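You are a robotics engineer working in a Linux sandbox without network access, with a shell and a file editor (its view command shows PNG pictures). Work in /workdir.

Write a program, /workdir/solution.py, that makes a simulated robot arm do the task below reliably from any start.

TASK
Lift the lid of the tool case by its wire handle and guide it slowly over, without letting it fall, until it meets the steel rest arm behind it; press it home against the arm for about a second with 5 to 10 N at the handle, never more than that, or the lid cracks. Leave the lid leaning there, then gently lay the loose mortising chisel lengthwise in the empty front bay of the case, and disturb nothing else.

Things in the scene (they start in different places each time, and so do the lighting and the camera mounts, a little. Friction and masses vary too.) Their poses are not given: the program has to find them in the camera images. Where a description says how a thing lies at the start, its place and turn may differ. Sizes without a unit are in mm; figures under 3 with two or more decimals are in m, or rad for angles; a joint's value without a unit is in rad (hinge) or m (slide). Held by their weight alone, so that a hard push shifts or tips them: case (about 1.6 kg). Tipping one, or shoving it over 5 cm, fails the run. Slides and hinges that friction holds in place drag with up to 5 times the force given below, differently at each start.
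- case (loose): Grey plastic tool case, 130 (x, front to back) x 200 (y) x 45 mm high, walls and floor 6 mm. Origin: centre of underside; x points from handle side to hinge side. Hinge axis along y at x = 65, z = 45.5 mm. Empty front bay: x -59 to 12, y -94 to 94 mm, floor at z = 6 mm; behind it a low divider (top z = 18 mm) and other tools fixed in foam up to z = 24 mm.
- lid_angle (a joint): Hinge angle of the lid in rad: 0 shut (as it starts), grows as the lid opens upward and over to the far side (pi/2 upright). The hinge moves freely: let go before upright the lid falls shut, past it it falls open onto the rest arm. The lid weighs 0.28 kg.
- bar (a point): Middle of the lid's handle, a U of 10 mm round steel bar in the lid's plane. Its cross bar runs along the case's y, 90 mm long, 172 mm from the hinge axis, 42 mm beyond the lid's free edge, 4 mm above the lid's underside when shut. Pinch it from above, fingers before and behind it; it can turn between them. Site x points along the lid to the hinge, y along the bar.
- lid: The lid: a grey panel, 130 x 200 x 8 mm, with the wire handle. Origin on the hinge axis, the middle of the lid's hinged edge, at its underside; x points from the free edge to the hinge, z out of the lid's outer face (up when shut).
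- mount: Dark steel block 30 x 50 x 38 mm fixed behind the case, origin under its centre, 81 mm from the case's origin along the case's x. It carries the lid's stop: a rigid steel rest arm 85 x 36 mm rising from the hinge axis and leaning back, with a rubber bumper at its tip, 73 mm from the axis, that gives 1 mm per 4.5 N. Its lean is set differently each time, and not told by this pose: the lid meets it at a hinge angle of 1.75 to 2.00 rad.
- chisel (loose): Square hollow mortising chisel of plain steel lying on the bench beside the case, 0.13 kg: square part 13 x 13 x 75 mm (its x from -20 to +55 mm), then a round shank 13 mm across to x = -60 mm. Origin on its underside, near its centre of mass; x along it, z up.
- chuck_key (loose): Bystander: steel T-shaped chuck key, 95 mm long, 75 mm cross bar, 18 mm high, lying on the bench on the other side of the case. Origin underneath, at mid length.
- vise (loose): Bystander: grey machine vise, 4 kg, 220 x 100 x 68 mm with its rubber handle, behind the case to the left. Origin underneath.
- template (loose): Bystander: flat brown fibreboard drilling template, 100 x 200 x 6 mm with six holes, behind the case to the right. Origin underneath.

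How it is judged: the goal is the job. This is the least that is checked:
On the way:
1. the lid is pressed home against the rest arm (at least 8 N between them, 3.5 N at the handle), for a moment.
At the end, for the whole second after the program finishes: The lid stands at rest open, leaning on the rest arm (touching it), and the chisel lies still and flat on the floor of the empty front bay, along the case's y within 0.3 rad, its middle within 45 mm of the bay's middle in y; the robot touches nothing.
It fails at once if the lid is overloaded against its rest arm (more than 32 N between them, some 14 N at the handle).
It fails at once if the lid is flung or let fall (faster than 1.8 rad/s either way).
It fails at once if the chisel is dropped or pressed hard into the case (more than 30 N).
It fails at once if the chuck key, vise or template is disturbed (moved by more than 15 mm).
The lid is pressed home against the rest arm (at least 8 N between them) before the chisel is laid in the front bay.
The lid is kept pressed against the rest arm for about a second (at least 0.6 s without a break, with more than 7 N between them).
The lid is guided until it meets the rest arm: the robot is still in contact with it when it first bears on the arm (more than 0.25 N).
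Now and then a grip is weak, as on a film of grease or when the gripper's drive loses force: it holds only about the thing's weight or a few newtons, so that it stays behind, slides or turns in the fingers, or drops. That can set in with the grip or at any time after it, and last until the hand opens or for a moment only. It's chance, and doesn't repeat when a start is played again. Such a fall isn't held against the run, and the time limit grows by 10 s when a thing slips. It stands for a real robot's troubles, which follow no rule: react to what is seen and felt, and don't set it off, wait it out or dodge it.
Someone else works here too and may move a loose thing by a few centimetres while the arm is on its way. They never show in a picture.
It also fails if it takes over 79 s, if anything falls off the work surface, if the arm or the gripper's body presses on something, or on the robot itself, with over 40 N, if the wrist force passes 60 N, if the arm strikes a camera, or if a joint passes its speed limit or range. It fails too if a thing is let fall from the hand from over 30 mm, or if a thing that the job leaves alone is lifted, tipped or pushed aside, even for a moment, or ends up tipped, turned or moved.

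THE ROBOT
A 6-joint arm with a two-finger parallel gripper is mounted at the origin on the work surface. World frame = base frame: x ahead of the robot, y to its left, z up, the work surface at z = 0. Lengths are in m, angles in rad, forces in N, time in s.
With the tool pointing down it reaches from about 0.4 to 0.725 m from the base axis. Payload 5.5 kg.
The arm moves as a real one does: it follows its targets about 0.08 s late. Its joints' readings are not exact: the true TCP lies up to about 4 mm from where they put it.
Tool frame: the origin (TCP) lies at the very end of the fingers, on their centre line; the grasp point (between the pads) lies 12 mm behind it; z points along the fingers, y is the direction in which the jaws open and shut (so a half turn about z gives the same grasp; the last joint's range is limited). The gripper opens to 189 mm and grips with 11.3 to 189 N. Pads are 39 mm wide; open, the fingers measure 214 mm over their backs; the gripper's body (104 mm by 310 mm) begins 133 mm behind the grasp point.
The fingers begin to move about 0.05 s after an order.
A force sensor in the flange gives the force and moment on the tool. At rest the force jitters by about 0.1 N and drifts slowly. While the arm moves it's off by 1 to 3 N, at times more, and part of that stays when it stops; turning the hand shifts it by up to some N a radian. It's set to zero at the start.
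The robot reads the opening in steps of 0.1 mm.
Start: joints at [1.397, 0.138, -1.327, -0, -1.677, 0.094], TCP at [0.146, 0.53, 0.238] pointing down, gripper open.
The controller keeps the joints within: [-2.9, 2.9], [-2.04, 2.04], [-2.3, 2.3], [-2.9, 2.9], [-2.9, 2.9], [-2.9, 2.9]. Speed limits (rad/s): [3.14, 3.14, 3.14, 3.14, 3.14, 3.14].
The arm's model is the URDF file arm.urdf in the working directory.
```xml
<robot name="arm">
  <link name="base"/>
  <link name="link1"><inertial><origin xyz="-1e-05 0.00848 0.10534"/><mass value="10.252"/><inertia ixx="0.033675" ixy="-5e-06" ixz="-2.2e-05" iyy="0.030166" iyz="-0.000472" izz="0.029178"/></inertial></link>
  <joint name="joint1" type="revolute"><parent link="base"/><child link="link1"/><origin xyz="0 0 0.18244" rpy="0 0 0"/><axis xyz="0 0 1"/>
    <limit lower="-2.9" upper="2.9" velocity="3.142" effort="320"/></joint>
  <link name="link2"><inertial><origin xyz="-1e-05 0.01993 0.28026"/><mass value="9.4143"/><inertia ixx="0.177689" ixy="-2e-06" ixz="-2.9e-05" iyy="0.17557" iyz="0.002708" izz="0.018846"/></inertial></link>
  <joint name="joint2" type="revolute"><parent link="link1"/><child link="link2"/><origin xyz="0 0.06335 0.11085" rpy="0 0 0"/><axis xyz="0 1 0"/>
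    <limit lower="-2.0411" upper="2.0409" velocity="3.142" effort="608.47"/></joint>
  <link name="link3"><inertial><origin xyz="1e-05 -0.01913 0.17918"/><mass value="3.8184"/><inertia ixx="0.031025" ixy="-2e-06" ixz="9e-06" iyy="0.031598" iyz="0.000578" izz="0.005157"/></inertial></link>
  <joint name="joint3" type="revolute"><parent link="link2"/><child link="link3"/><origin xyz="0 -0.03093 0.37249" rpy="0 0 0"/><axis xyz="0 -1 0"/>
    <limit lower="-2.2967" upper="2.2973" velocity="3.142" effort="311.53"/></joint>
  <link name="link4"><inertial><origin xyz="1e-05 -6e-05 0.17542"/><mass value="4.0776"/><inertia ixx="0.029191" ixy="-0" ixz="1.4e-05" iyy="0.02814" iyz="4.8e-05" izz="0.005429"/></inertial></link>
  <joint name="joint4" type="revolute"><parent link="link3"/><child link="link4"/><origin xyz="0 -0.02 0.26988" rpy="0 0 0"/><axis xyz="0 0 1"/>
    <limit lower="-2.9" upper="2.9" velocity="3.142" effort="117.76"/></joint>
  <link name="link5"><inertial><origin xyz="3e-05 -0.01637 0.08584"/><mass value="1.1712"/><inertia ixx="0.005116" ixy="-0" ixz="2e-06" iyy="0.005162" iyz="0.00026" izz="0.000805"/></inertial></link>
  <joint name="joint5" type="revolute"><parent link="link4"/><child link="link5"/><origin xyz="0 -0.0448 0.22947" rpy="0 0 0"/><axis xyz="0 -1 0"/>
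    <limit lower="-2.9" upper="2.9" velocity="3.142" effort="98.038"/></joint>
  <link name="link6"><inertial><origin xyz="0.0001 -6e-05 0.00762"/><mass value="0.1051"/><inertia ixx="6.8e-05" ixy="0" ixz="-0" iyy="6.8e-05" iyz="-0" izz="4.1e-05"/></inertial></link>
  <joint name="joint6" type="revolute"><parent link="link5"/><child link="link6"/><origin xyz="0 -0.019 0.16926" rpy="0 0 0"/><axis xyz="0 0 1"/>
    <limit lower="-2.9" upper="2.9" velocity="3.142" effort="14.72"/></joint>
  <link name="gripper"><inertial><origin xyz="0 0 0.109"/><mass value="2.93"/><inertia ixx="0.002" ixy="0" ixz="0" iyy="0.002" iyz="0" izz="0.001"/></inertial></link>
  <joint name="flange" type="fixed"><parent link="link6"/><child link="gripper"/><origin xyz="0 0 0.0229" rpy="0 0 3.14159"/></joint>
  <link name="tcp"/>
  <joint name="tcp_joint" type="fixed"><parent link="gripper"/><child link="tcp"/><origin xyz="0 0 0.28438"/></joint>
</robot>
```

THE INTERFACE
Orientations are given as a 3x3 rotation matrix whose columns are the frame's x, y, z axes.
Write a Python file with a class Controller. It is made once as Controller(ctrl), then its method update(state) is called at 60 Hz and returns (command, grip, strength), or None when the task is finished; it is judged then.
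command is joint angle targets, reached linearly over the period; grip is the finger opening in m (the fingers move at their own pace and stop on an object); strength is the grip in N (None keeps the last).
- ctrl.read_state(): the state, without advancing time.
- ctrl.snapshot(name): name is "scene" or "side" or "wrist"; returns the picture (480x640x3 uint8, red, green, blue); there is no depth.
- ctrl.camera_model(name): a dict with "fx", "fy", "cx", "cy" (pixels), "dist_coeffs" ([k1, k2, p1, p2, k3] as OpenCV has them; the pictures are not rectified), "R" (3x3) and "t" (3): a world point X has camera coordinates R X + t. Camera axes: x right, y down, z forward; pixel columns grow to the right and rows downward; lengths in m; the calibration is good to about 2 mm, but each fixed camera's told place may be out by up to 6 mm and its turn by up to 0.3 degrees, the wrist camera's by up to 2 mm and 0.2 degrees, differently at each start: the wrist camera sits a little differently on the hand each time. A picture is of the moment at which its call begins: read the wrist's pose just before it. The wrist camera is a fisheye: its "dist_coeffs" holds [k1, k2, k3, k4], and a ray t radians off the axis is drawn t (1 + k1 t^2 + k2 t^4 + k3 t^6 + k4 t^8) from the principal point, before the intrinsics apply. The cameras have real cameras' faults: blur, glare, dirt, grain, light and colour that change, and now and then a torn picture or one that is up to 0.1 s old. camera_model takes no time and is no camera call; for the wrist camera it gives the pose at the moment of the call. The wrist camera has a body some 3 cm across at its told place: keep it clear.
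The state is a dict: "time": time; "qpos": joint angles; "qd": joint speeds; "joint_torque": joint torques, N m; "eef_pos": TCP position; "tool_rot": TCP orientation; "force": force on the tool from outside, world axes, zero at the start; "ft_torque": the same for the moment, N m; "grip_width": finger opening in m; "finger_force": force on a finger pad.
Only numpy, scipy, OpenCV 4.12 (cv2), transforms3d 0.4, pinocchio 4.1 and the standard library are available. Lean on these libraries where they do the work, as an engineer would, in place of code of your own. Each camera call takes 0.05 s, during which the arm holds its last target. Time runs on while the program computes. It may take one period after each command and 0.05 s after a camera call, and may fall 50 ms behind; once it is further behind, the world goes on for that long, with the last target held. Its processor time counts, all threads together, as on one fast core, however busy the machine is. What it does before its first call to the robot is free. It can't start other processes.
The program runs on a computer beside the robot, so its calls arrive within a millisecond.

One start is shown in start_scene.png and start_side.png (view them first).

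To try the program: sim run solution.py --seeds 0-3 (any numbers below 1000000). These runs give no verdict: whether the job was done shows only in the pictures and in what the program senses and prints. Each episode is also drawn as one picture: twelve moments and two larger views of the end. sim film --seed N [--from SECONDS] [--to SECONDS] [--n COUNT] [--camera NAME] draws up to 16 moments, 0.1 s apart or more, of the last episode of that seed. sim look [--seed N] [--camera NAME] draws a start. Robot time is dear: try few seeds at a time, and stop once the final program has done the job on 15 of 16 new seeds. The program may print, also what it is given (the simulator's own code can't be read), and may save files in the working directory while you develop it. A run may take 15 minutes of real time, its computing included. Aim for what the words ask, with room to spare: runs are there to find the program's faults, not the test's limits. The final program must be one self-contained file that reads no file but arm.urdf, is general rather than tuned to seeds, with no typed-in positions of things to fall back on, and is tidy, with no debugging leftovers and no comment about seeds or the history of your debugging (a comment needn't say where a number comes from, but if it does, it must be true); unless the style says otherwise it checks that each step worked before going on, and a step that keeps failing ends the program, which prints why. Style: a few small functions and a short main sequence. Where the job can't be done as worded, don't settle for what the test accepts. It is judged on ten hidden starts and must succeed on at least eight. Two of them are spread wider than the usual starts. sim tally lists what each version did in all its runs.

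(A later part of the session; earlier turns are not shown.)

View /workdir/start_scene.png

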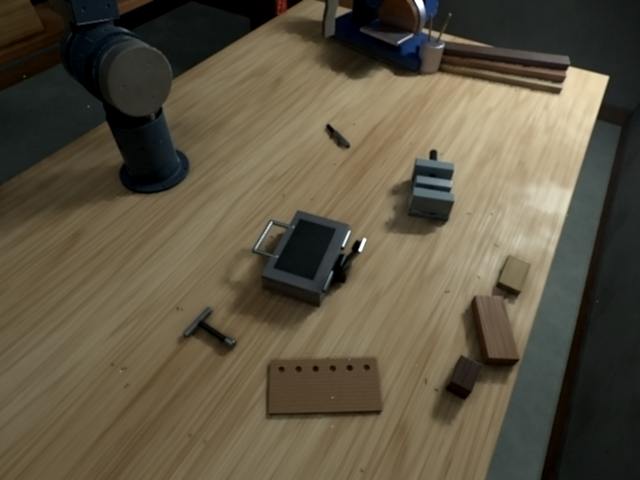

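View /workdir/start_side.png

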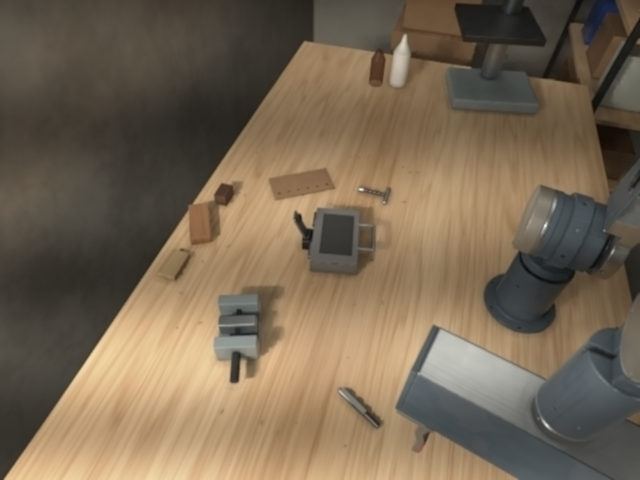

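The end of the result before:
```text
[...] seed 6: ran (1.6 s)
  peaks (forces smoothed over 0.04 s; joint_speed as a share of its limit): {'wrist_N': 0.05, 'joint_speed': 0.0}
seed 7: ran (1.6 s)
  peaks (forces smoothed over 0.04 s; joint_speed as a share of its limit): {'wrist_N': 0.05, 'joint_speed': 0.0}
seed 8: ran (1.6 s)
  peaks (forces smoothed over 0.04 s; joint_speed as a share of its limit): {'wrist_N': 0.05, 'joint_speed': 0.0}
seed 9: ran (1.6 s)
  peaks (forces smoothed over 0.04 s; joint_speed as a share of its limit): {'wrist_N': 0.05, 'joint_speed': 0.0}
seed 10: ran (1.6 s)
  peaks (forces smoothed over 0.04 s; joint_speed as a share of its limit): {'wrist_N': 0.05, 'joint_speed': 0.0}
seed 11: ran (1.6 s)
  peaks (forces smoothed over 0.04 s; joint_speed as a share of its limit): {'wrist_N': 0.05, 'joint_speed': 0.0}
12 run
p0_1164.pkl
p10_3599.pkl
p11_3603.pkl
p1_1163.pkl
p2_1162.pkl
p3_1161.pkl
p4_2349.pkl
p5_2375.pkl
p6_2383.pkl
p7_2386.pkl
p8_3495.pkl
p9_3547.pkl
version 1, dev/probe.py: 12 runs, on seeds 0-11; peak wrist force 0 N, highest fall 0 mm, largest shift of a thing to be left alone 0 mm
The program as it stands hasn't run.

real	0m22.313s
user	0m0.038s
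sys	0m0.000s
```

```bash
cd /workdir; cat > dev/ortho.py <<'E'
import numpy as np, cv2, pickle, glob
def proj(m,P):
    X=P@m['R'].T+m['t']; x=X[...,0]/X[...,2]; y=X[...,1]/X[...,2]; r2=x*x+y*y
    k=m['dist_coeffs']; s=1+k[0]*r2+k[1]*r2*r2
    return np.stack([m['fx']*x*s+m['cx'],m['fy']*y*s+m['cy']],-1)
rows=[]
for f in sorted(glob.glob('data/p*.pkl')):
    d=pickle.load(open(f,'rb'))
    xs=np.arange(0.2,0.95,0.0025); ys=np.arange(0.6,-0.6,-0.0025)
    P=np.stack([*np.meshgrid(xs,ys),np.zeros((len(ys),len(xs)))],-1)
    o=[]
    for n in('scene','side'):
        m,im=d[n]; uv=proj(m,P).astype('f4')
        o.append(cv2.remap(im[0],uv[...,0],uv[...,1],1))
        print(f,n,np.round(-m['R'].T@m['t'],3))
    rows.append(np.hstack(o))
st=d['st']; m=d['wrist'][0]
print(st['tool_rot'].T@(-m['R'].T@m['t']-st['eef_pos']), st['tool_rot'].T@m['R'].T)
for k in range(2):
    r=rows[6*k:6*k+6]
    cv2.imwrite(f'pics/o{k}.png',np.vstack([np.hstack(r[:3]),np.hstack(r[3:])])[...,::-1])
E
python3 dev/ortho.py
```

View /workdir/pics/o0.png

View /workdir/pics/o1.png

```text
data/p0_1164.pkl scene [ 0.832 -0.505  0.778]
data/p0_1164.pkl side [0.366 0.773 1.014]
data/p10_3599.pkl scene [ 0.816 -0.506  0.776]
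data/p10_3599.pkl side [0.387 0.774 1.017]
data/p11_3603.pkl scene [ 0.807 -0.495  0.777]
data/p11_3603.pkl side [0.377 0.753 1.02 ]
data/p1_1163.pkl scene [ 0.831 -0.521  0.779]
data/p1_1163.pkl side [0.35  0.779 0.979]
data/p2_1162.pkl scene [ 0.816 -0.533  0.753]
data/p2_1162.pkl side [0.37  0.77  0.992]
data/p3_1161.pkl scene [ 0.813 -0.511  0.792]
data/p3_1161.pkl side [0.37  0.755 0.978]
data/p4_2349.pkl scene [ 0.829 -0.496  0.779]
data/p4_2349.pkl side [0.386 0.742 1.007]
data/p5_2375.pkl scene [ 0.819 -0.524  0.778]
data/p5_2375.pkl side [0.353 0.766 0.998]
data/p6_2383.pkl scene [ 0.814 -0.517  0.784]
data/p6_2383.pkl side [0.371 0.756 0.991]
data/p7_2386.pkl scene [ 0.807 -0.529  0.753]
data/p7_2386.pkl side [0.352 0.751 0.998]
data/p8_3495.pkl scene [ 0.846 -0.512  0.752]
data/p8_3495.pkl side [0.385 0.757 1.017]
data/p9_3547.pkl scene [ 0.82  -0.504  0.765]
data/p9_3547.pkl side [0.384 0.772 1.001]
[ 0.08359011 -0.00452482 -0.24275629] [[ 1.52942701e-04 -9.73456526e-01 -2.28871950e-01]
 [ 9.99999988e-01  1.42326219e-04  6.28924275e-05]
 [-2.86485646e-05 -2.28871957e-01  9.73456536e-01]]
```

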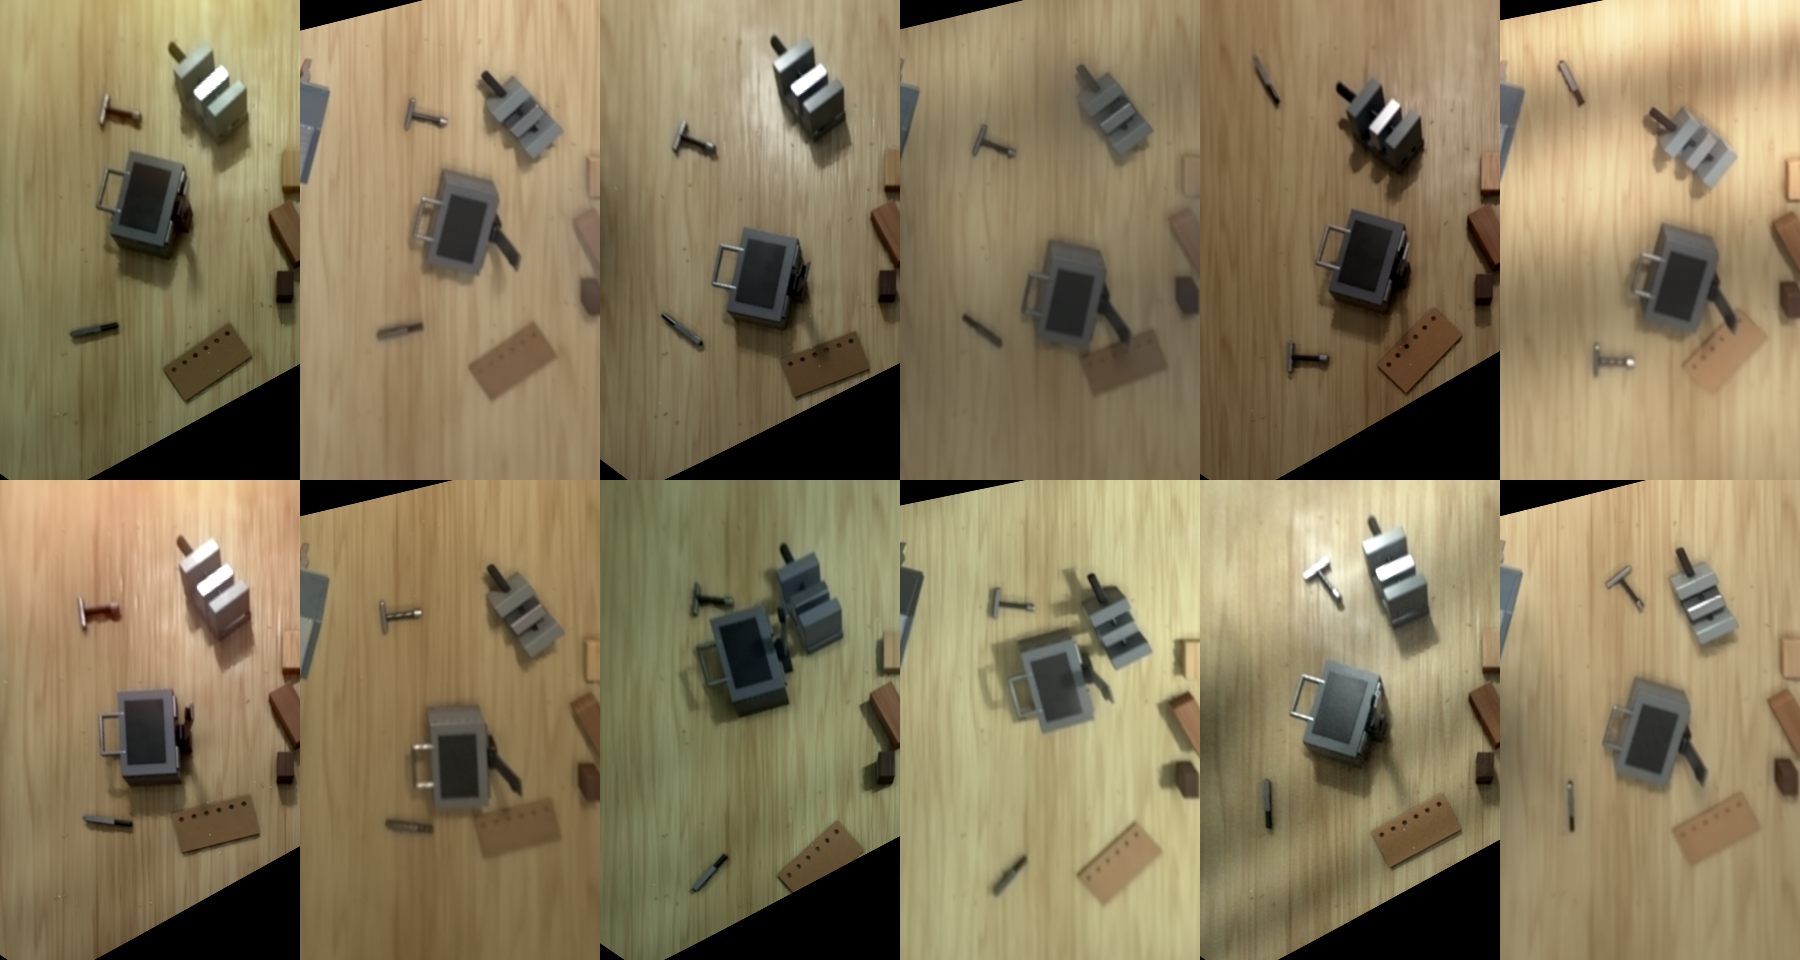

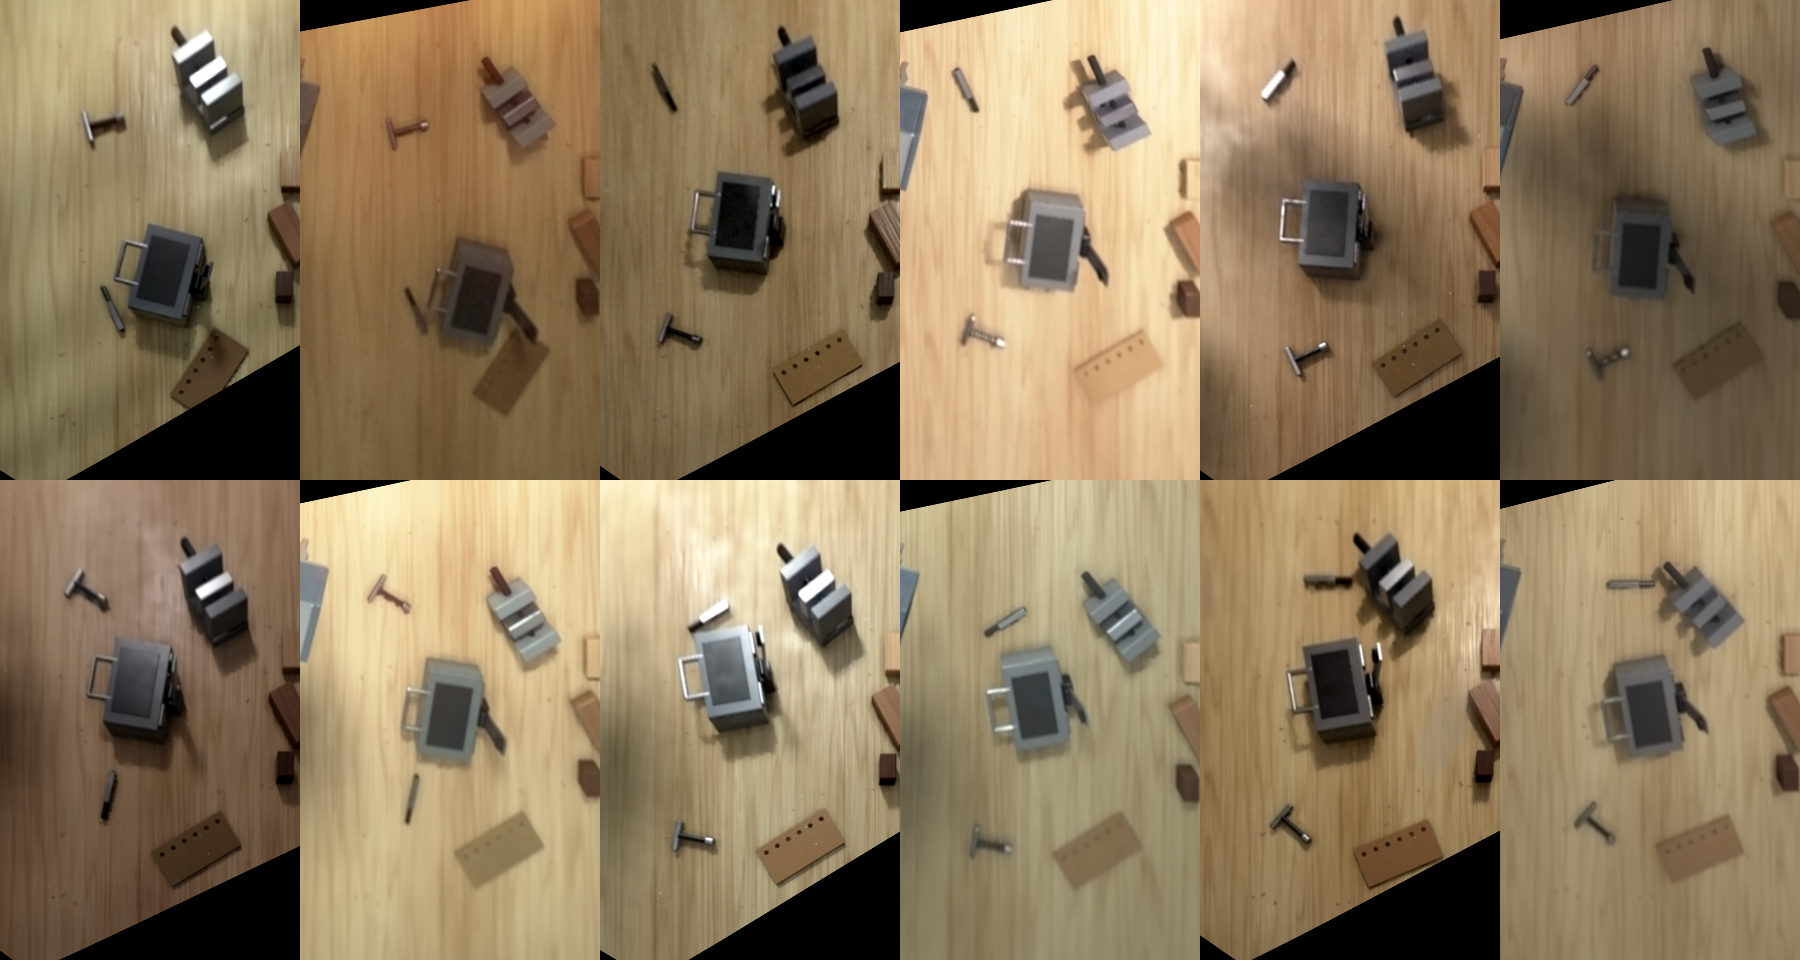

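```bash
cd /workdir; cat > dev/det.py <<'E'
import numpy as np, cv2, pickle, glob, time
def project(m,P):
    X=P@m['R'].T+m['t']; k=m['dist_coeffs']
    r=np.hypot(X[...,0],X[...,1])+1e-9
    if len(k)==4:
        t=np.arctan2(r,X[...,2]); d=t*np.polyval([*k[::-1],1],t*t)
    else:
        t=r/X[...,2]; d=t*np.polyval([k[4],k[1],k[0],1],t*t)
    return (X[...,:2]*(d/r)[...,None]*[m['fx'],m['fy']]+[m['cx'],m['cy']]).astype('f4')
def ortho(m,im,pose,half,res,z):
    u,v=np.meshgrid(*[np.arange(-round(h/res),round(h/res)+1)*res for h in half])
    c,s=np.cos(pose[2]),np.sin(pose[2])
    P=np.stack([pose[0]+c*u-s*v,pose[1]+s*u+c*v,np.full_like(u,z)],-1)
    return cv2.remap(im,project(m,P),None,1,borderMode=cv2.BORDER_REPLICATE)
if __name__=='__main__':
  res=.004
  u,v=np.meshgrid(np.arange(-15,16)*res,np.arange(-24,25)*res)
  T=1-((abs(u)<.043)&(abs(v)<.078)).astype('f4')
  out=[]
  for f in sorted(glob.glob('data/p*.pkl')):
    d=pickle.load(open(f,'rb')); best=(-9,)
    for yaw in np.arange(-.8,.81,.04):
        S=0
        for n in('scene','side'):
            m,im=d[n]; g=np.log(im[0].astype('f4').mean(2)+10)
            S=S+cv2.matchTemplate(ortho(m,g,(.58,0,yaw),(.35,.45),res,.0535),T,cv2.TM_CCOEFF_NORMED)
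        _,mx,_,l=cv2.minMaxLoc(S)
        a,b=(l[0]-(S.shape[1]-1)/2)*res,(l[1]-(S.shape[0]-1)/2)*res
        best=max(best,(mx/2,.58+np.cos(yaw)*a-np.sin(yaw)*b,np.sin(yaw)*a+np.cos(yaw)*b,yaw))
    print(f,np.round(best,3))
    out.append(np.vstack([ortho(d[n][0],d[n][1][0],best[1:],(.13,.13),.001,.0535) for n in('scene','side')]))
  cv2.imwrite('pics/o0.png',np.vstack([np.hstack(out[:6]),np.hstack(out[6:])])[...,::-1])
E
python3 dev/det.py
```

View /workdir/pics/o0.png

```text
data/p0_1164.pkl [ 0.83   0.586  0.065 -0.28 ]
data/p10_3599.pkl [ 0.854  0.614 -0.113 -0.2  ]
data/p11_3603.pkl [ 0.81   0.63  -0.073 -0.28 ]
data/p1_1163.pkl [ 0.892  0.581 -0.064  0.08 ]
data/p2_1162.pkl [0.89  0.579 0.12  0.28 ]
data/p3_1161.pkl [ 0.756  0.566 -0.004 -0.28 ]
data/p4_2349.pkl [ 0.869  0.624 -0.106 -0.24 ]
data/p5_2375.pkl [ 0.888  0.563  0.022 -0.12 ]
data/p6_2383.pkl [ 0.844  0.54   0.006 -0.04 ]
data/p7_2386.pkl [ 0.655  0.559  0.048 -0.16 ]
data/p8_3495.pkl [0.783 0.532 0.076 0.2  ]
data/p9_3547.pkl [0.864 0.557 0.052 0.2  ]
```

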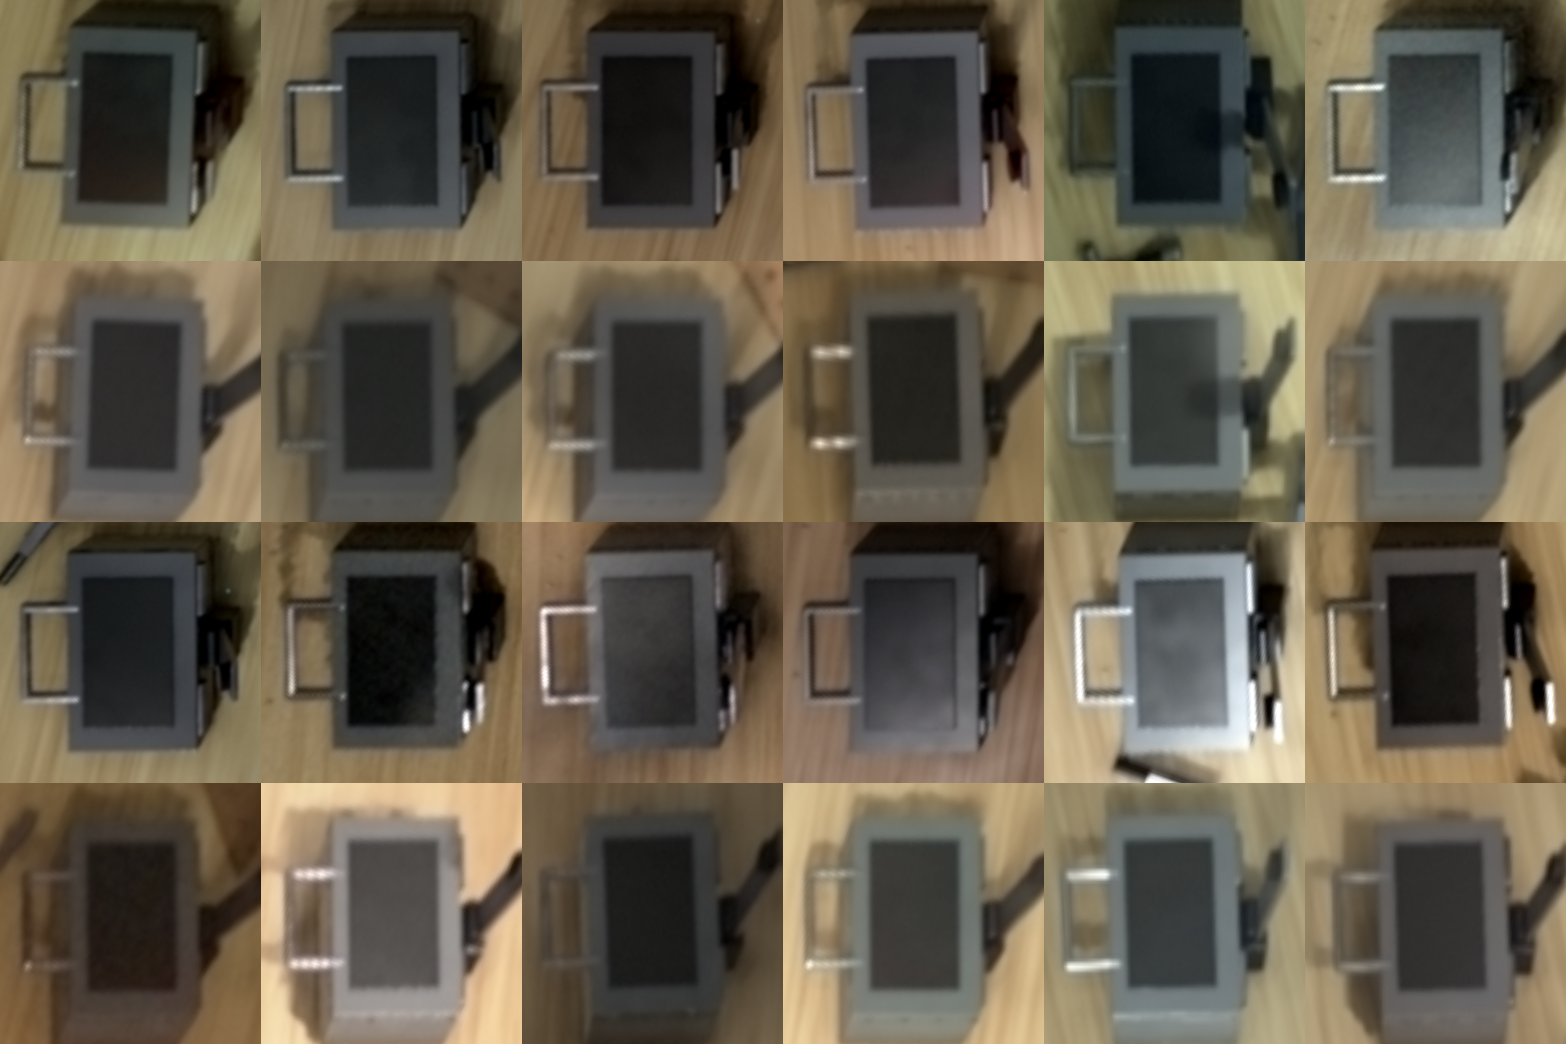

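```bash
cd /workdir; cat > dev/det2.py <<'E'
import sys; sys.path.insert(0,'dev')
from det import *
def feat(o,res):
    bg=cv2.medianBlur(o,int(.06/res)|1).astype('f4')+8; L=np.log((o.astype('f4')+8)/bg)
    lum=L.mean(2); ch=L[...,2]-L[...,0]
    return np.tanh(1.5*np.abs(lum)+2.5*np.abs(ch))
res=.003
u,v=np.meshgrid(np.arange(-27,28)*res,np.arange(-27,28)*res)
out=[]
for f in sorted(glob.glob('data/p*.pkl')):
    d=pickle.load(open(f,'rb')); t=time.process_time()
    Fs=[feat(ortho(d[n][0],d[n][1][0],(.5,0,0),(.33,.6),res,.008),res) for n in('scene','side')]
    F=(Fs[0]+Fs[1])/2
    SS=[]
    yaws=np.arange(0,np.pi,np.pi/24)
    for yaw in yaws:
        a=u*np.cos(yaw)+v*np.sin(yaw); b=-u*np.sin(yaw)+v*np.cos(yaw)
        inn=((abs(a)<.0575)&(abs(b)<.0075)).astype('f4'); ring=((abs(a)<.078)&(abs(b)<.032)&~((abs(a)<.063)&(abs(b)<.014))).astype('f4')
        SS.append(cv2.filter2D(F,-1,inn/inn.sum()-1.5*ring/ring.sum()))
    SS=np.array(SS); S=SS.max(0); r=[]
    vis=cv2.cvtColor((F*255).astype('u1'),8)
    for k in range(3):
        _,mx,_,l=cv2.minMaxLoc(S); r.append((mx,.5+(l[0]-110)*res,(l[1]-200)*res,yaws[SS[:,l[1],l[0]].argmax()])); cv2.circle(S,l,20,-1,-1)
        cv2.circle(vis,l,4,[(0,0,255),(0,255,0),(255,0,0)][k],-1)
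    print(f,np.round(r,2).tolist(),time.process_time()-t); out.append(vis[::-1])
cv2.imwrite('pics/o0.png',np.vstack([np.hstack(out[:6]),np.hstack(out[6:])]))
E
python3 dev/det2.py
```

View /workdir/pics/o0.png

```text
data/p0_1164.pkl [[0.42, 0.51, 0.3, 2.88], [0.36, 0.44, -0.23, 0.26], [0.25, 0.22, 0.2, 1.31]] 0.193170774
data/p10_3599.pkl [[0.51, 0.4, -0.22, 2.49], [0.43, 0.44, 0.23, 2.75], [0.24, 0.19, 0.21, 1.31]] 0.17240679400000003
data/p11_3603.pkl [[0.4, 0.37, 0.39, 2.09], [0.3, 0.48, -0.3, 0.13], [0.26, 0.21, 0.21, 1.31]] 0.13103393100000005
data/p1_1163.pkl [[0.43, 0.46, 0.26, 0.13], [0.39, 0.47, -0.26, 3.01], [0.3, 0.22, 0.17, 1.31]] 0.13219675099999995
data/p2_1162.pkl [[0.45, 0.48, -0.38, 0.79], [0.35, 0.48, 0.29, 3.01], [0.31, 0.53, 0.09, 1.83]] 0.13353695899999996
data/p3_1161.pkl [[0.57, 0.38, -0.21, 1.57], [0.42, 0.52, 0.32, 2.23], [0.3, 0.38, -0.27, 1.7]] 0.13483099200000015
data/p4_2349.pkl [[0.43, 0.47, 0.28, 0.26], [0.37, 0.48, -0.17, 1.96], [0.24, 0.81, -0.45, 2.09]] 0.13719112999999994
data/p5_2375.pkl [[0.62, 0.36, 0.37, 2.09], [0.33, 0.41, -0.24, 2.88], [0.28, 0.39, 0.32, 2.09]] 0.14140365499999996
data/p6_2383.pkl [[0.45, 0.41, 0.39, 0.92], [0.32, 0.44, -0.31, 2.09], [0.26, 0.2, 0.21, 1.31]] 0.14053308100000006
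data/p7_2386.pkl [[0.66, 0.48, -0.2, 1.31], [0.5, 0.43, 0.31, 2.49], [0.31, 0.46, -0.26, 1.31]] 0.175615297
data/p8_3495.pkl [[0.35, 0.43, -0.31, 3.01], [0.29, 0.47, 0.25, 0.65], [0.26, 0.66, 0.38, 1.7]] 0.17827173399999974
data/p9_3547.pkl [[0.4, 0.52, 0.34, 0.0], [0.27, 0.45, -0.27, 2.23], [0.26, 0.64, 0.06, 1.7]] 0.18107502499999972
```

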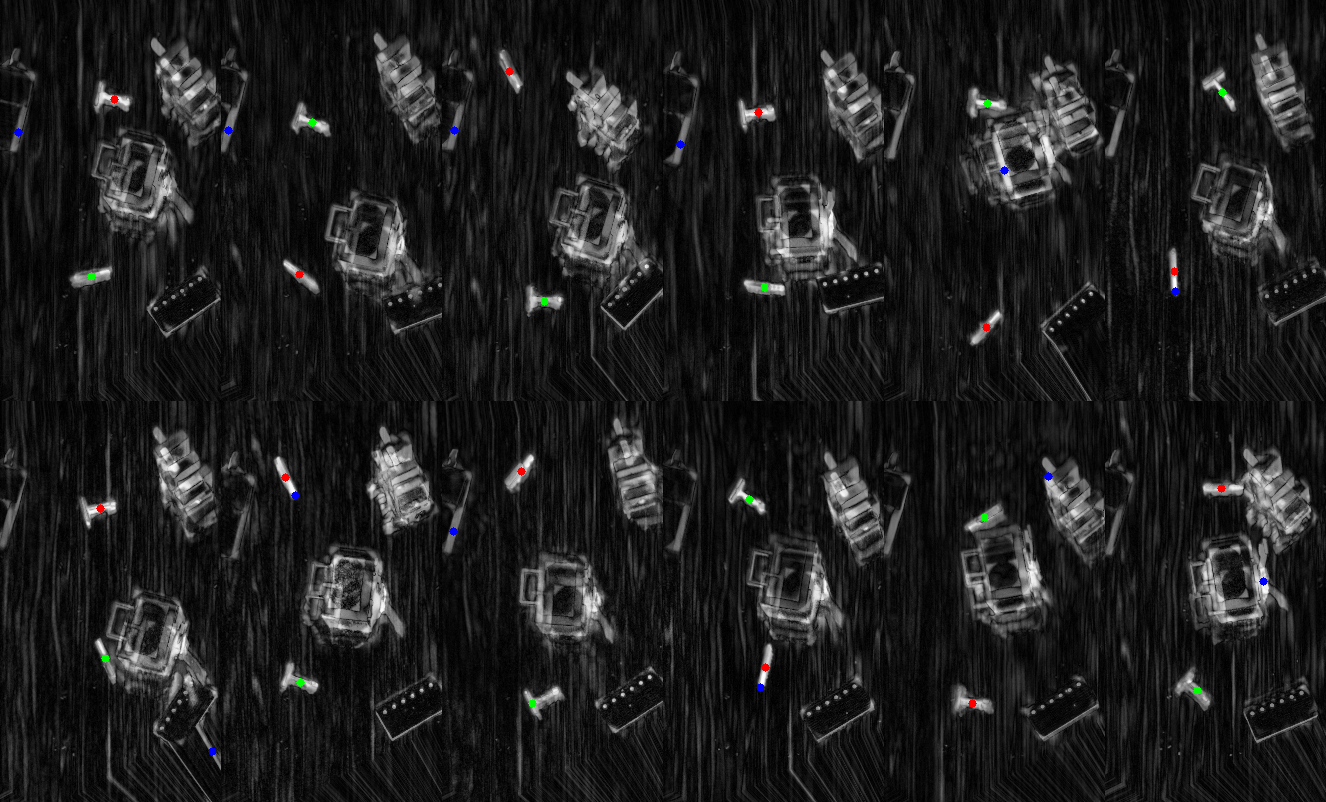

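```bash
cd /workdir; cat > dev/base.py <<'E'
import cv2
import numpy as np
import pinocchio as pin
from scipy.spatial.transform import Rotation
cv2.setNumThreads(1)
DT=1/60
def turn(yaw):
    return Rotation.from_euler("z", yaw).as_matrix()
def at(pose, x, y, z):
    return np.array([pose[0], pose[1], 0]) + turn(pose[2]) @ [x, y, z]
def project(m,P):
    X=P@m['R'].T+m['t']; k=m['dist_coeffs']
    r=np.hypot(X[...,0],X[...,1])+1e-9
    if len(k)==4:
        t=np.arctan2(r,X[...,2]); d=t*np.polyval([*k[::-1],1],t*t)
    else:
        t=r/X[...,2]; d=t*np.polyval([k[4],k[1],k[0],1],t*t)
    return (X[...,:2]*(d/r)[...,None]*[m['fx'],m['fy']]+[m['cx'],m['cy']]).astype('f4')
def grid(half,res):
    return np.meshgrid(*[np.arange(-round(h/res),round(h/res)+1)*res for h in half])
def ortho(view,pose,half,res,z):
    u,v=grid(half,res)
    P=np.stack([u,v,np.full_like(u,z)],-1)@turn(pose[2]).T+[pose[0],pose[1],0]
    return cv2.remap(view[1],project(view[0],P),None,1,borderMode=cv2.BORDER_REPLICATE)
def match_lid(views,guess,span,turns,res):
    u,v=grid((.058,.092),res)
    T=np.clip(np.maximum(abs(u)-.044,abs(v)-.075)/res,-.5,.5).astype('f4')
    maps=[np.log(ortho(w,guess,(span+.12,)*2,res,.0535).astype('f4').mean(2)+10) for w in views]
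    n=len(maps[0]); best=(-9,)
    for a in turns:
        M=cv2.getRotationMatrix2D(((n-1)/2,)*2,np.degrees(a),1)
        S=np.mean([cv2.matchTemplate(cv2.warpAffine(m,M,(n,n),borderMode=1),T,cv2.TM_CCOEFF_NORMED) for m in maps],0)
        _,mx,_,l=cv2.minMaxLoc(S)
        o=(l-(np.array(S.shape[::-1])-1)/2)*res; yaw=guess[2]+a
        best=max(best,(mx,*at([*guess[:2],yaw],*o,0)[:2],yaw))
    return np.array(best[1:]),best[0]
def feat(o,res):
    bg=cv2.medianBlur(o,int(.06/res)|1).astype('f4')+8; L=np.log((o.astype('f4')+8)/bg)
    return np.tanh(1.5*np.abs(L.mean(2))+2.5*np.abs(L[...,2]-L[...,0]))
def coarse_chisel(views):
    res=.003; u,v=grid((.081,.081),res)
    F=np.sqrt(np.prod([feat(ortho(w,(.5,0,0),(.33,.6),res,.008),res) for w in views],0))
    yaws=np.arange(0,np.pi,np.pi/24); SS=[]
    for yaw in yaws:
        a=u*np.cos(yaw)+v*np.sin(yaw); b=-u*np.sin(yaw)+v*np.cos(yaw)
        inn=((abs(a)<.0575)&(abs(b)<.0075)).astype('f4'); ring=((abs(a)<.078)&(abs(b)<.032)&~((abs(a)<.063)&(abs(b)<.014))).astype('f4')
        SS.append(cv2.filter2D(F,-1,inn/inn.sum()-1.5*ring/ring.sum()))
    SS=np.array(SS); S=SS.max(0); r=[]
    for k in range(3):
        _,mx,_,l=cv2.minMaxLoc(S); yaw=yaws[SS[:,l[1],l[0]].argmax()]; cv2.circle(S,l,28,-1,-1)
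        M=cv2.getRotationMatrix2D(l,np.degrees(yaw),1); M[:,2]+=np.array([22,12])-l
        W=cv2.blur(cv2.warpAffine(F,M,(45,25)),(3,1))
        cross=np.minimum(W[1:7].mean(0),W[-7:-1].mean(0)).max()
        r.append((mx-cross,mx,cross,.5+(l[0]-110)*res,(l[1]-200)*res,yaw))
    return sorted(r)[::-1]
class Arm:
    def __init__(s,ctrl):
        s.ctrl=ctrl; s.model=pin.buildModelFromUrdf('arm.urdf'); s.data=s.model.createData(); s.tcp=s.model.getFrameId('tcp')
        s.state=ctrl.read_state(); s.q=s.state['qpos'].copy(); R=s.state['tool_rot']
        s.pose=np.array([*s.state['eef_pos'],np.arctan2(R[1,0],R[0,0]),0]); s.grip=.189; s.strength=20
    def step(s,pose):
        s.pose=np.array(pose,float)
        goal=pin.SE3(Rotation.from_euler('ZX',[pose[3],np.pi+pose[4]]).as_matrix(),s.pose[:3])
        for _ in range(3):
            J=pin.computeFrameJacobian(s.model,s.data,s.q,s.tcp)
            e=pin.log6(pin.updateFramePlacement(s.model,s.data,s.tcp).actInv(goal)).vector
            s.q=s.q+J.T@np.linalg.solve(J@J.T+1e-6*np.eye(6),e)
        yield
    def wait(s,t):
        F=[]
        for _ in range(round(t/DT)):
            yield
            F.append(s.state['force'])
        return np.mean(F,0)
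    def move(s,goal,v=.25):
        a=s.pose; d=np.array(goal)-a
        n=int(max(np.linalg.norm(d[:3])/v,abs(d[3:]).max()/1.,.4)/DT)
        for t in np.arange(1,n+1)/n:
            yield from s.step(a+d*t**3*(10-15*t+6*t*t))
    def look(s,n):
        m=s.ctrl.camera_model(n); return m,s.ctrl.snapshot(n)
E
cat > dev/t1.py <<'E'
exec(open('dev/base.py').read())
import pickle,os
def main(a,L):
    views=[a.look('scene'),a.look('side')]
    case,sc=match_lid(views,(.58,0,0),.3,np.arange(-.8,.81,.08),.005); print(case,sc)
    ch=coarse_chisel(views); print(np.round(ch,2)); ch=ch[0][3:]
    a.grip=.04
    for z in(.16,.085):
        yield from a.move([*at(case,-.107,0,z),case[2]+np.pi/2,0]); yield from a.wait(.3)
        w=a.look('wrist'); 
        case,sc=match_lid([w],case,.03,np.arange(-.08,.081,.01),.001); print(a.state['time'],case,sc); L['im'].append((w,case,.0535))
    yield from a.move([*at(case,-.107,0,.0495-.016),case[2]+np.pi/2,0],.06); yield from a.wait(.2)
    f0=yield from a.wait(.2)
    L['im'].append((a.look('wrist'),case,.0535)); L['im'].append((a.look('scene'),case,.0535))
    a.grip=0; a.strength=15
    X,Y,Z=turn(case[2]).T
    hinge=a.pose[:3]+.172*X-.004*Z; yaw=a.pose[3]; th=0; w=0
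    t=0; contact=None; hold=0
    while True:
        t+=DT
        F=a.state['force']-f0
        rad=-np.cos(th)*X+np.sin(th)*Z; tan=np.sin(th)*X+np.cos(th)*Z
        L['sw'].append([a.state['time'],th,F@rad,F@tan,F@Y,*(hinge@turn(case[2])),a.state['grip_width'],a.state['finger_force']])
        for d in(rad,Y):
            f=F@d; hinge=hinge+d*DT*.0004*np.clip(f-np.clip(f,-1.5,1.5),-20,20)
        wt=0 if t<1.2 else .4 if th<1.58 else .07
        if th>1.7 and F@tan<-7.5 or th>2.1: wt=0; hold+=DT
        w+=np.clip(wt-w,-.8*DT,.5*DT); th+=w*DT
        yield from a.step([*(hinge+.172*rad+.004*tan),yaw,.2*(th/2)**2])
        if hold>1.2: break
    L['im'].append((a.look('wrist'),case,.0535)); L['im'].append((a.look('scene'),case,.0535))
    for k in range(120):
        th-=.05/120
        F=a.state['force']-f0
        rad=-np.cos(th)*X+np.sin(th)*Z; tan=np.sin(th)*X+np.cos(th)*Z
        L['sw'].append([a.state['time'],th,F@rad,F@tan,F@Y,*(hinge@turn(case[2])),a.state['grip_width'],a.state['finger_force']])
        yield from a.step([*(hinge+.172*rad+.004*tan),yaw,.2*(th/2)**2])
    a.grip=.04; yield from a.wait(.5)
    yield from a.move(a.pose+[0,0,.05,0,0],.1)
    yield from a.move([*at(case,-.025,0,.26),case[2],0]); a.grip=.15
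    yield from a.move([*at(case,-.025,0,.12),case[2],0]); yield from a.wait(.3)
    L['im'].append((a.look('wrist'),case,.045));L['im'].append((a.look('scene'),case,.0535))
    az=np.arctan2(ch[1],ch[0]); yaw=az+(ch[2]-az)%np.pi-np.pi/2
    for z in(.13,.05):
        yield from a.move([*ch[:2],z,yaw,0]); yield from a.wait(.3)
        L['im'].append((a.look('wrist'),ch,.008))
    f0=yield from a.wait(.2)
    yield from a.move([*ch[:2],.018,yaw,0],.05)
    L['im'].append((a.look('wrist'),ch,.008))
class Controller:
    def __init__(s,ctrl):
        s.a=Arm(ctrl); s.L={'im':[],'sw':[],'st':[]}; s.g=main(s.a,s.L)
    def update(s,st):
        s.a.state=st; s.L['st'].append([st['time'],*st['force'],*st['eef_pos'],*s.a.pose])
        if next(s.g,1)==1:
            pickle.dump(s.L,open(f'data/t1_{os.getpid()}.pkl','wb')); print(os.getpid()); return None
        return s.a.q,s.a.grip,s.a.strength
E
python3 - <<'E'
exec(open('dev/base.py').read())
import pickle,glob
for f in sorted(glob.glob('data/p*.pkl')):
    d=pickle.load(open(f,'rb')); v=[(d[n][0],d[n][1][0]) for n in('scene','side')]
    print(f,np.round(match_lid(v,(.58,0,0),.3,np.arange(-.8,.81,.08),.005)[0],3),np.round(coarse_chisel(v),2).tolist())
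print(Rotation.from_euler('ZX',[np.pi/2,np.pi+.2]).as_matrix())
import matplotlib
E
```

```text
data/p0_1164.pkl [ 0.586  0.066 -0.24 ] [[0.24, 0.39, 0.15, 0.45, -0.22, 0.26], [-0.04, 0.24, 0.28, 0.65, 0.0, 1.05], [-0.13, 0.45, 0.59, 0.51, 0.31, 2.88]]
data/p10_3599.pkl [ 0.615 -0.111 -0.24 ] [[0.43, 0.53, 0.1, 0.41, -0.22, 2.49], [-0.04, 0.46, 0.5, 0.44, 0.23, 2.75], [-0.37, 0.19, 0.56, 0.69, -0.12, 2.09]]
data/p11_3603.pkl [ 0.631 -0.069 -0.32 ] [[0.26, 0.4, 0.13, 0.37, 0.39, 2.09], [-0.02, 0.22, 0.24, 0.69, -0.14, 1.05], [-0.32, 0.3, 0.62, 0.48, -0.3, 0.0]]
data/p1_1163.pkl [ 0.58  -0.065  0.08 ] [[0.2, 0.39, 0.19, 0.47, -0.26, 3.01], [-0.13, 0.46, 0.6, 0.46, 0.26, 0.13], [-0.14, 0.26, 0.39, 0.66, -0.08, 1.31]]
data/p2_1162.pkl [0.582 0.119 0.24 ] [[0.33, 0.45, 0.12, 0.48, -0.38, 0.79], [0.12, 0.37, 0.24, 0.53, 0.09, 1.83], [-0.24, 0.4, 0.64, 0.48, 0.29, 3.01]]
data/p3_1161.pkl [ 0.567 -0.006 -0.32 ] [[0.5, 0.58, 0.08, 0.38, -0.21, 1.57], [-0.13, 0.3, 0.43, 0.69, 0.31, 0.39], [-0.23, 0.44, 0.67, 0.52, 0.32, 2.23]]
data/p4_2349.pkl [ 0.624 -0.104 -0.32 ] [[0.29, 0.37, 0.08, 0.48, -0.17, 1.96], [-0.1, 0.44, 0.54, 0.47, 0.28, 0.26], [-0.11, 0.2, 0.31, 0.75, 0.36, 0.39]]
data/p5_2375.pkl [ 0.563  0.023 -0.16 ] [[0.52, 0.63, 0.11, 0.36, 0.37, 2.09], [-0.15, 0.21, 0.36, 0.64, -0.0, 1.18], [-0.27, 0.31, 0.58, 0.41, -0.24, 2.88]]
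data/p6_2383.pkl [ 0.54   0.003 -0.08 ] [[0.31, 0.49, 0.18, 0.41, 0.39, 0.92], [0.21, 0.32, 0.11, 0.44, -0.3, 1.96], [-0.09, 0.19, 0.28, 0.46, 0.0, 1.57]]
data/p7_2386.pkl [ 0.558  0.049 -0.16 ] [[0.6, 0.66, 0.06, 0.48, -0.2, 1.31], [-0.03, 0.29, 0.32, 0.73, 0.26, 0.39], [-0.08, 0.5, 0.58, 0.43, 0.31, 2.62]]
data/p8_3495.pkl [0.531 0.075 0.24 ] [[0.23, 0.35, 0.12, 0.47, 0.25, 0.65], [-0.02, 0.37, 0.39, 0.43, -0.31, 3.01], [-0.1, 0.27, 0.37, 0.68, 0.34, 2.23]]
data/p9_3547.pkl [0.556 0.052 0.16 ] [[0.26, 0.43, 0.17, 0.52, 0.34, 0.0], [0.1, 0.34, 0.24, 0.64, 0.06, 1.7], [-0.06, 0.26, 0.32, 0.45, -0.27, 2.23]]
[[ 1.13624388e-16  9.80066578e-01 -1.98669331e-01]
 [ 1.00000000e+00 -1.08420217e-16  2.77555756e-17]
 [ 0.00000000e+00 -1.98669331e-01 -9.80066578e-01]]
Traceback (most recent call last):
  File "<stdin>", line 7, in <module>
ModuleNotFoundError: No module named 'matplotlib'
```

```bash
cd /workdir; sed -i 's/yaw,.2\*(th/yaw,-.25*(th/' dev/t1.py; sim run dev/t1.py --seeds 0-2; ls pics data
```

```text
seed 0: stopped at 0.19 s: the force at the wrist passed 60 N (0.19 s, 0.07 s of it while the program computed)
  peaks (forces smoothed over 0.04 s; joint_speed as a share of its limit): {'wrist_N': 93.25, 'joint_speed': 0.15}
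  printed:
    [ 0.56736198 -0.00634669 -0.32      ] 0.800467312335968
    [[ 0.5   0.58  0.08  0.38 -0.21  1.57]
     [-0.13  0.3   0.43  0.69  0.31  0.39]
     [-0.23  0.44  0.67  0.52  0.32  2.23]]
seed 1: stopped at 0.23 s: the force at the wrist passed 60 N (0.23 s, 0.11 s of it while the program computed)
  peaks (forces smoothed over 0.04 s; joint_speed as a share of its limit): {'wrist_N': 93.25, 'joint_speed': 0.15}
  printed:
    [0.58180434 0.11883495 0.24      ] 0.9248762130737305
    [[ 0.34  0.46  0.12  0.48 -0.38  0.79]
     [ 0.13  0.37  0.24  0.53  0.09  1.83]
     [-0.24  0.4   0.64  0.48  0.29  3.01]]
seed 2: stopped at 0.28 s: the force at the wrist passed 60 N (0.28 s, 0.15 s of it while the program computed)
  peaks (forces smoothed over 0.04 s; joint_speed as a share of its limit): {'wrist_N': 93.24, 'joint_speed': 0.15}
  printed:
    [ 0.58573729  0.06551399 -0.24      ] 0.878063440322876
    [[ 0.24  0.39  0.15  0.45 -0.22  0.26]
     [-0.04  0.25  0.29  0.65  0.    1.05]
     [-0.13  0.46  0.59  0.51  0.31  2.88]]
3 run
data:
p0_1164.pkl
p10_3599.pkl
p11_3603.pkl
p1_1163.pkl
p2_1162.pkl
p3_1161.pkl
p4_2349.pkl
p5_2375.pkl
p6_2383.pkl
p7_2386.pkl
p8_3495.pkl
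p9_3547.pkl

pics:
look_1.png
look_2.png
look_3.png
look_4.png
o0.png
o1.png
```

```bash
cd /workdir; python3 - <<'E'
exec(open('dev/base.py').read())
import pickle
st=pickle.load(open('data/p0_1164.pkl','rb'))['st']
class C:
    def read_state(s): return st
a=Arm(C()); pin.framesForwardKinematics(a.model,a.data,a.q); print(a.data.oMf[a.tcp],st['eef_pos'],st['tool_rot'])
q=a.q.copy(); next(a.step(a.pose)); print(a.q-q)
E
```

```text
  R =
    0.264593      0.96436 -0.000263186
     0.96436    -0.264593  -0.00086212
-0.000901032 -2.56949e-05           -1
  p = 0.145424 0.530228 0.238033
 [0.1454243  0.53022761 0.23803256] [[ 2.64595304e-01  9.64359505e-01 -2.63185718e-04]
 [ 9.64359120e-01 -2.64595434e-01 -8.62120416e-04]
 [-9.01031757e-04 -2.56925333e-05 -9.99999594e-01]]
[ 0.00028694 -0.00355758 -0.00396378 -0.00033143  0.00309022  0.00026017]
```

```bash
cd /workdir; python3 - <<'E'
s=open('dev/base.py').read()
s=s.replace("s.pose=np.array([*s.state['eef_pos'],np.arctan2(R[1,0],R[0,0]),0])","s.pose=np.array([*s.state['eef_pos'],*Rotation.from_matrix(R@np.diag([1,-1,-1])).as_euler('ZXY')])")
s=s.replace("s.pose=np.array(pose,float)","s.pose=np.array([*pose,0][:6],float)")
s=s.replace("Rotation.from_euler('ZX',[pose[3],np.pi+pose[4]]).as_matrix()","Rotation.from_euler('ZXY',s.pose[3:]).as_matrix()@np.diag([1,-1,-1])")
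s=s.replace("d=np.array(goal)-a","d=np.array([*goal,0][:6])-a")
open('dev/base.py','w').write(s)
E
sed -i 's/a.pose+\[0,0,.05,0,0\]/a.pose+[0,0,.05,0,0,0]/' dev/t1.py; sim run dev/t1.py --seeds 0
```

```text
seed 0: stopped at 0.28 s: the force at the wrist passed 60 N (0.28 s, 0.15 s of it while the program computed)
  peaks (forces smoothed over 0.04 s; joint_speed as a share of its limit): {'wrist_N': 74.97, 'joint_speed': 0.22}
  printed:
    [ 0.56736198 -0.00634669 -0.32      ] 0.800467312335968
    [[ 0.5   0.58  0.08  0.38 -0.21  1.57]
     [-0.13  0.3   0.43  0.69  0.31  0.39]
     [-0.23  0.44  0.67  0.52  0.32  2.23]]
1 run
```

```bash
cd /workdir; python3 - <<'E'
exec(open('dev/t1.py').read())
d=pickle.load(open('data/p0_1164.pkl','rb')); st=d['st']
class C:
    def read_state(s): return st
    def camera_model(s,n): return d[n][0]
    def snapshot(s,n): return d[n][1][0]
c=Controller(C())
for i in range(5): print(c.update(st)[0]-st['qpos'], c.a.pose)
E
```

```text
[ 0.58573729  0.06551399 -0.24      ] 0.8782970905303955
[[ 0.24  0.39  0.15  0.45 -0.22  0.26]
 [-0.04  0.24  0.28  0.65  0.    1.05]
 [-0.13  0.45  0.59  0.51  0.31  2.88]]
[-4.21064511 -8.10475452 -5.12802825 -1.89311785  4.13565747 23.85854315] [1.45425687e-01 5.30225808e-01 2.38032242e-01 1.30301206e+00
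 2.56924277e-05 9.01028176e-04]
[ 27.02400487  70.91302585 124.07527186  64.00814095  -4.33750289
  85.27045183] [1.45435239e-01 5.30213333e-01 2.38030026e-01 1.30301285e+00
 2.56916981e-05 9.01002587e-04]
[ 37.41222987  73.82272895 124.2328762   61.80362794 -18.35239924
  56.57129929] [1.45460795e-01 5.30179960e-01 2.38024097e-01 1.30301496e+00
 2.56897462e-05 9.00934135e-04]
[ 54.30633635  61.12336507 114.57861395  51.09099474 -29.42084467
  64.36739579] [1.45509819e-01 5.30115938e-01 2.38012725e-01 1.30301901e+00
 2.56860017e-05 9.00802817e-04]
[ 60.52238314 115.56707255 220.32206938 171.96159811 -76.05221698
 -73.12744729] [1.45589423e-01 5.30011985e-01 2.37994259e-01 1.30302558e+00
 2.56799217e-05 9.00589590e-04]
```

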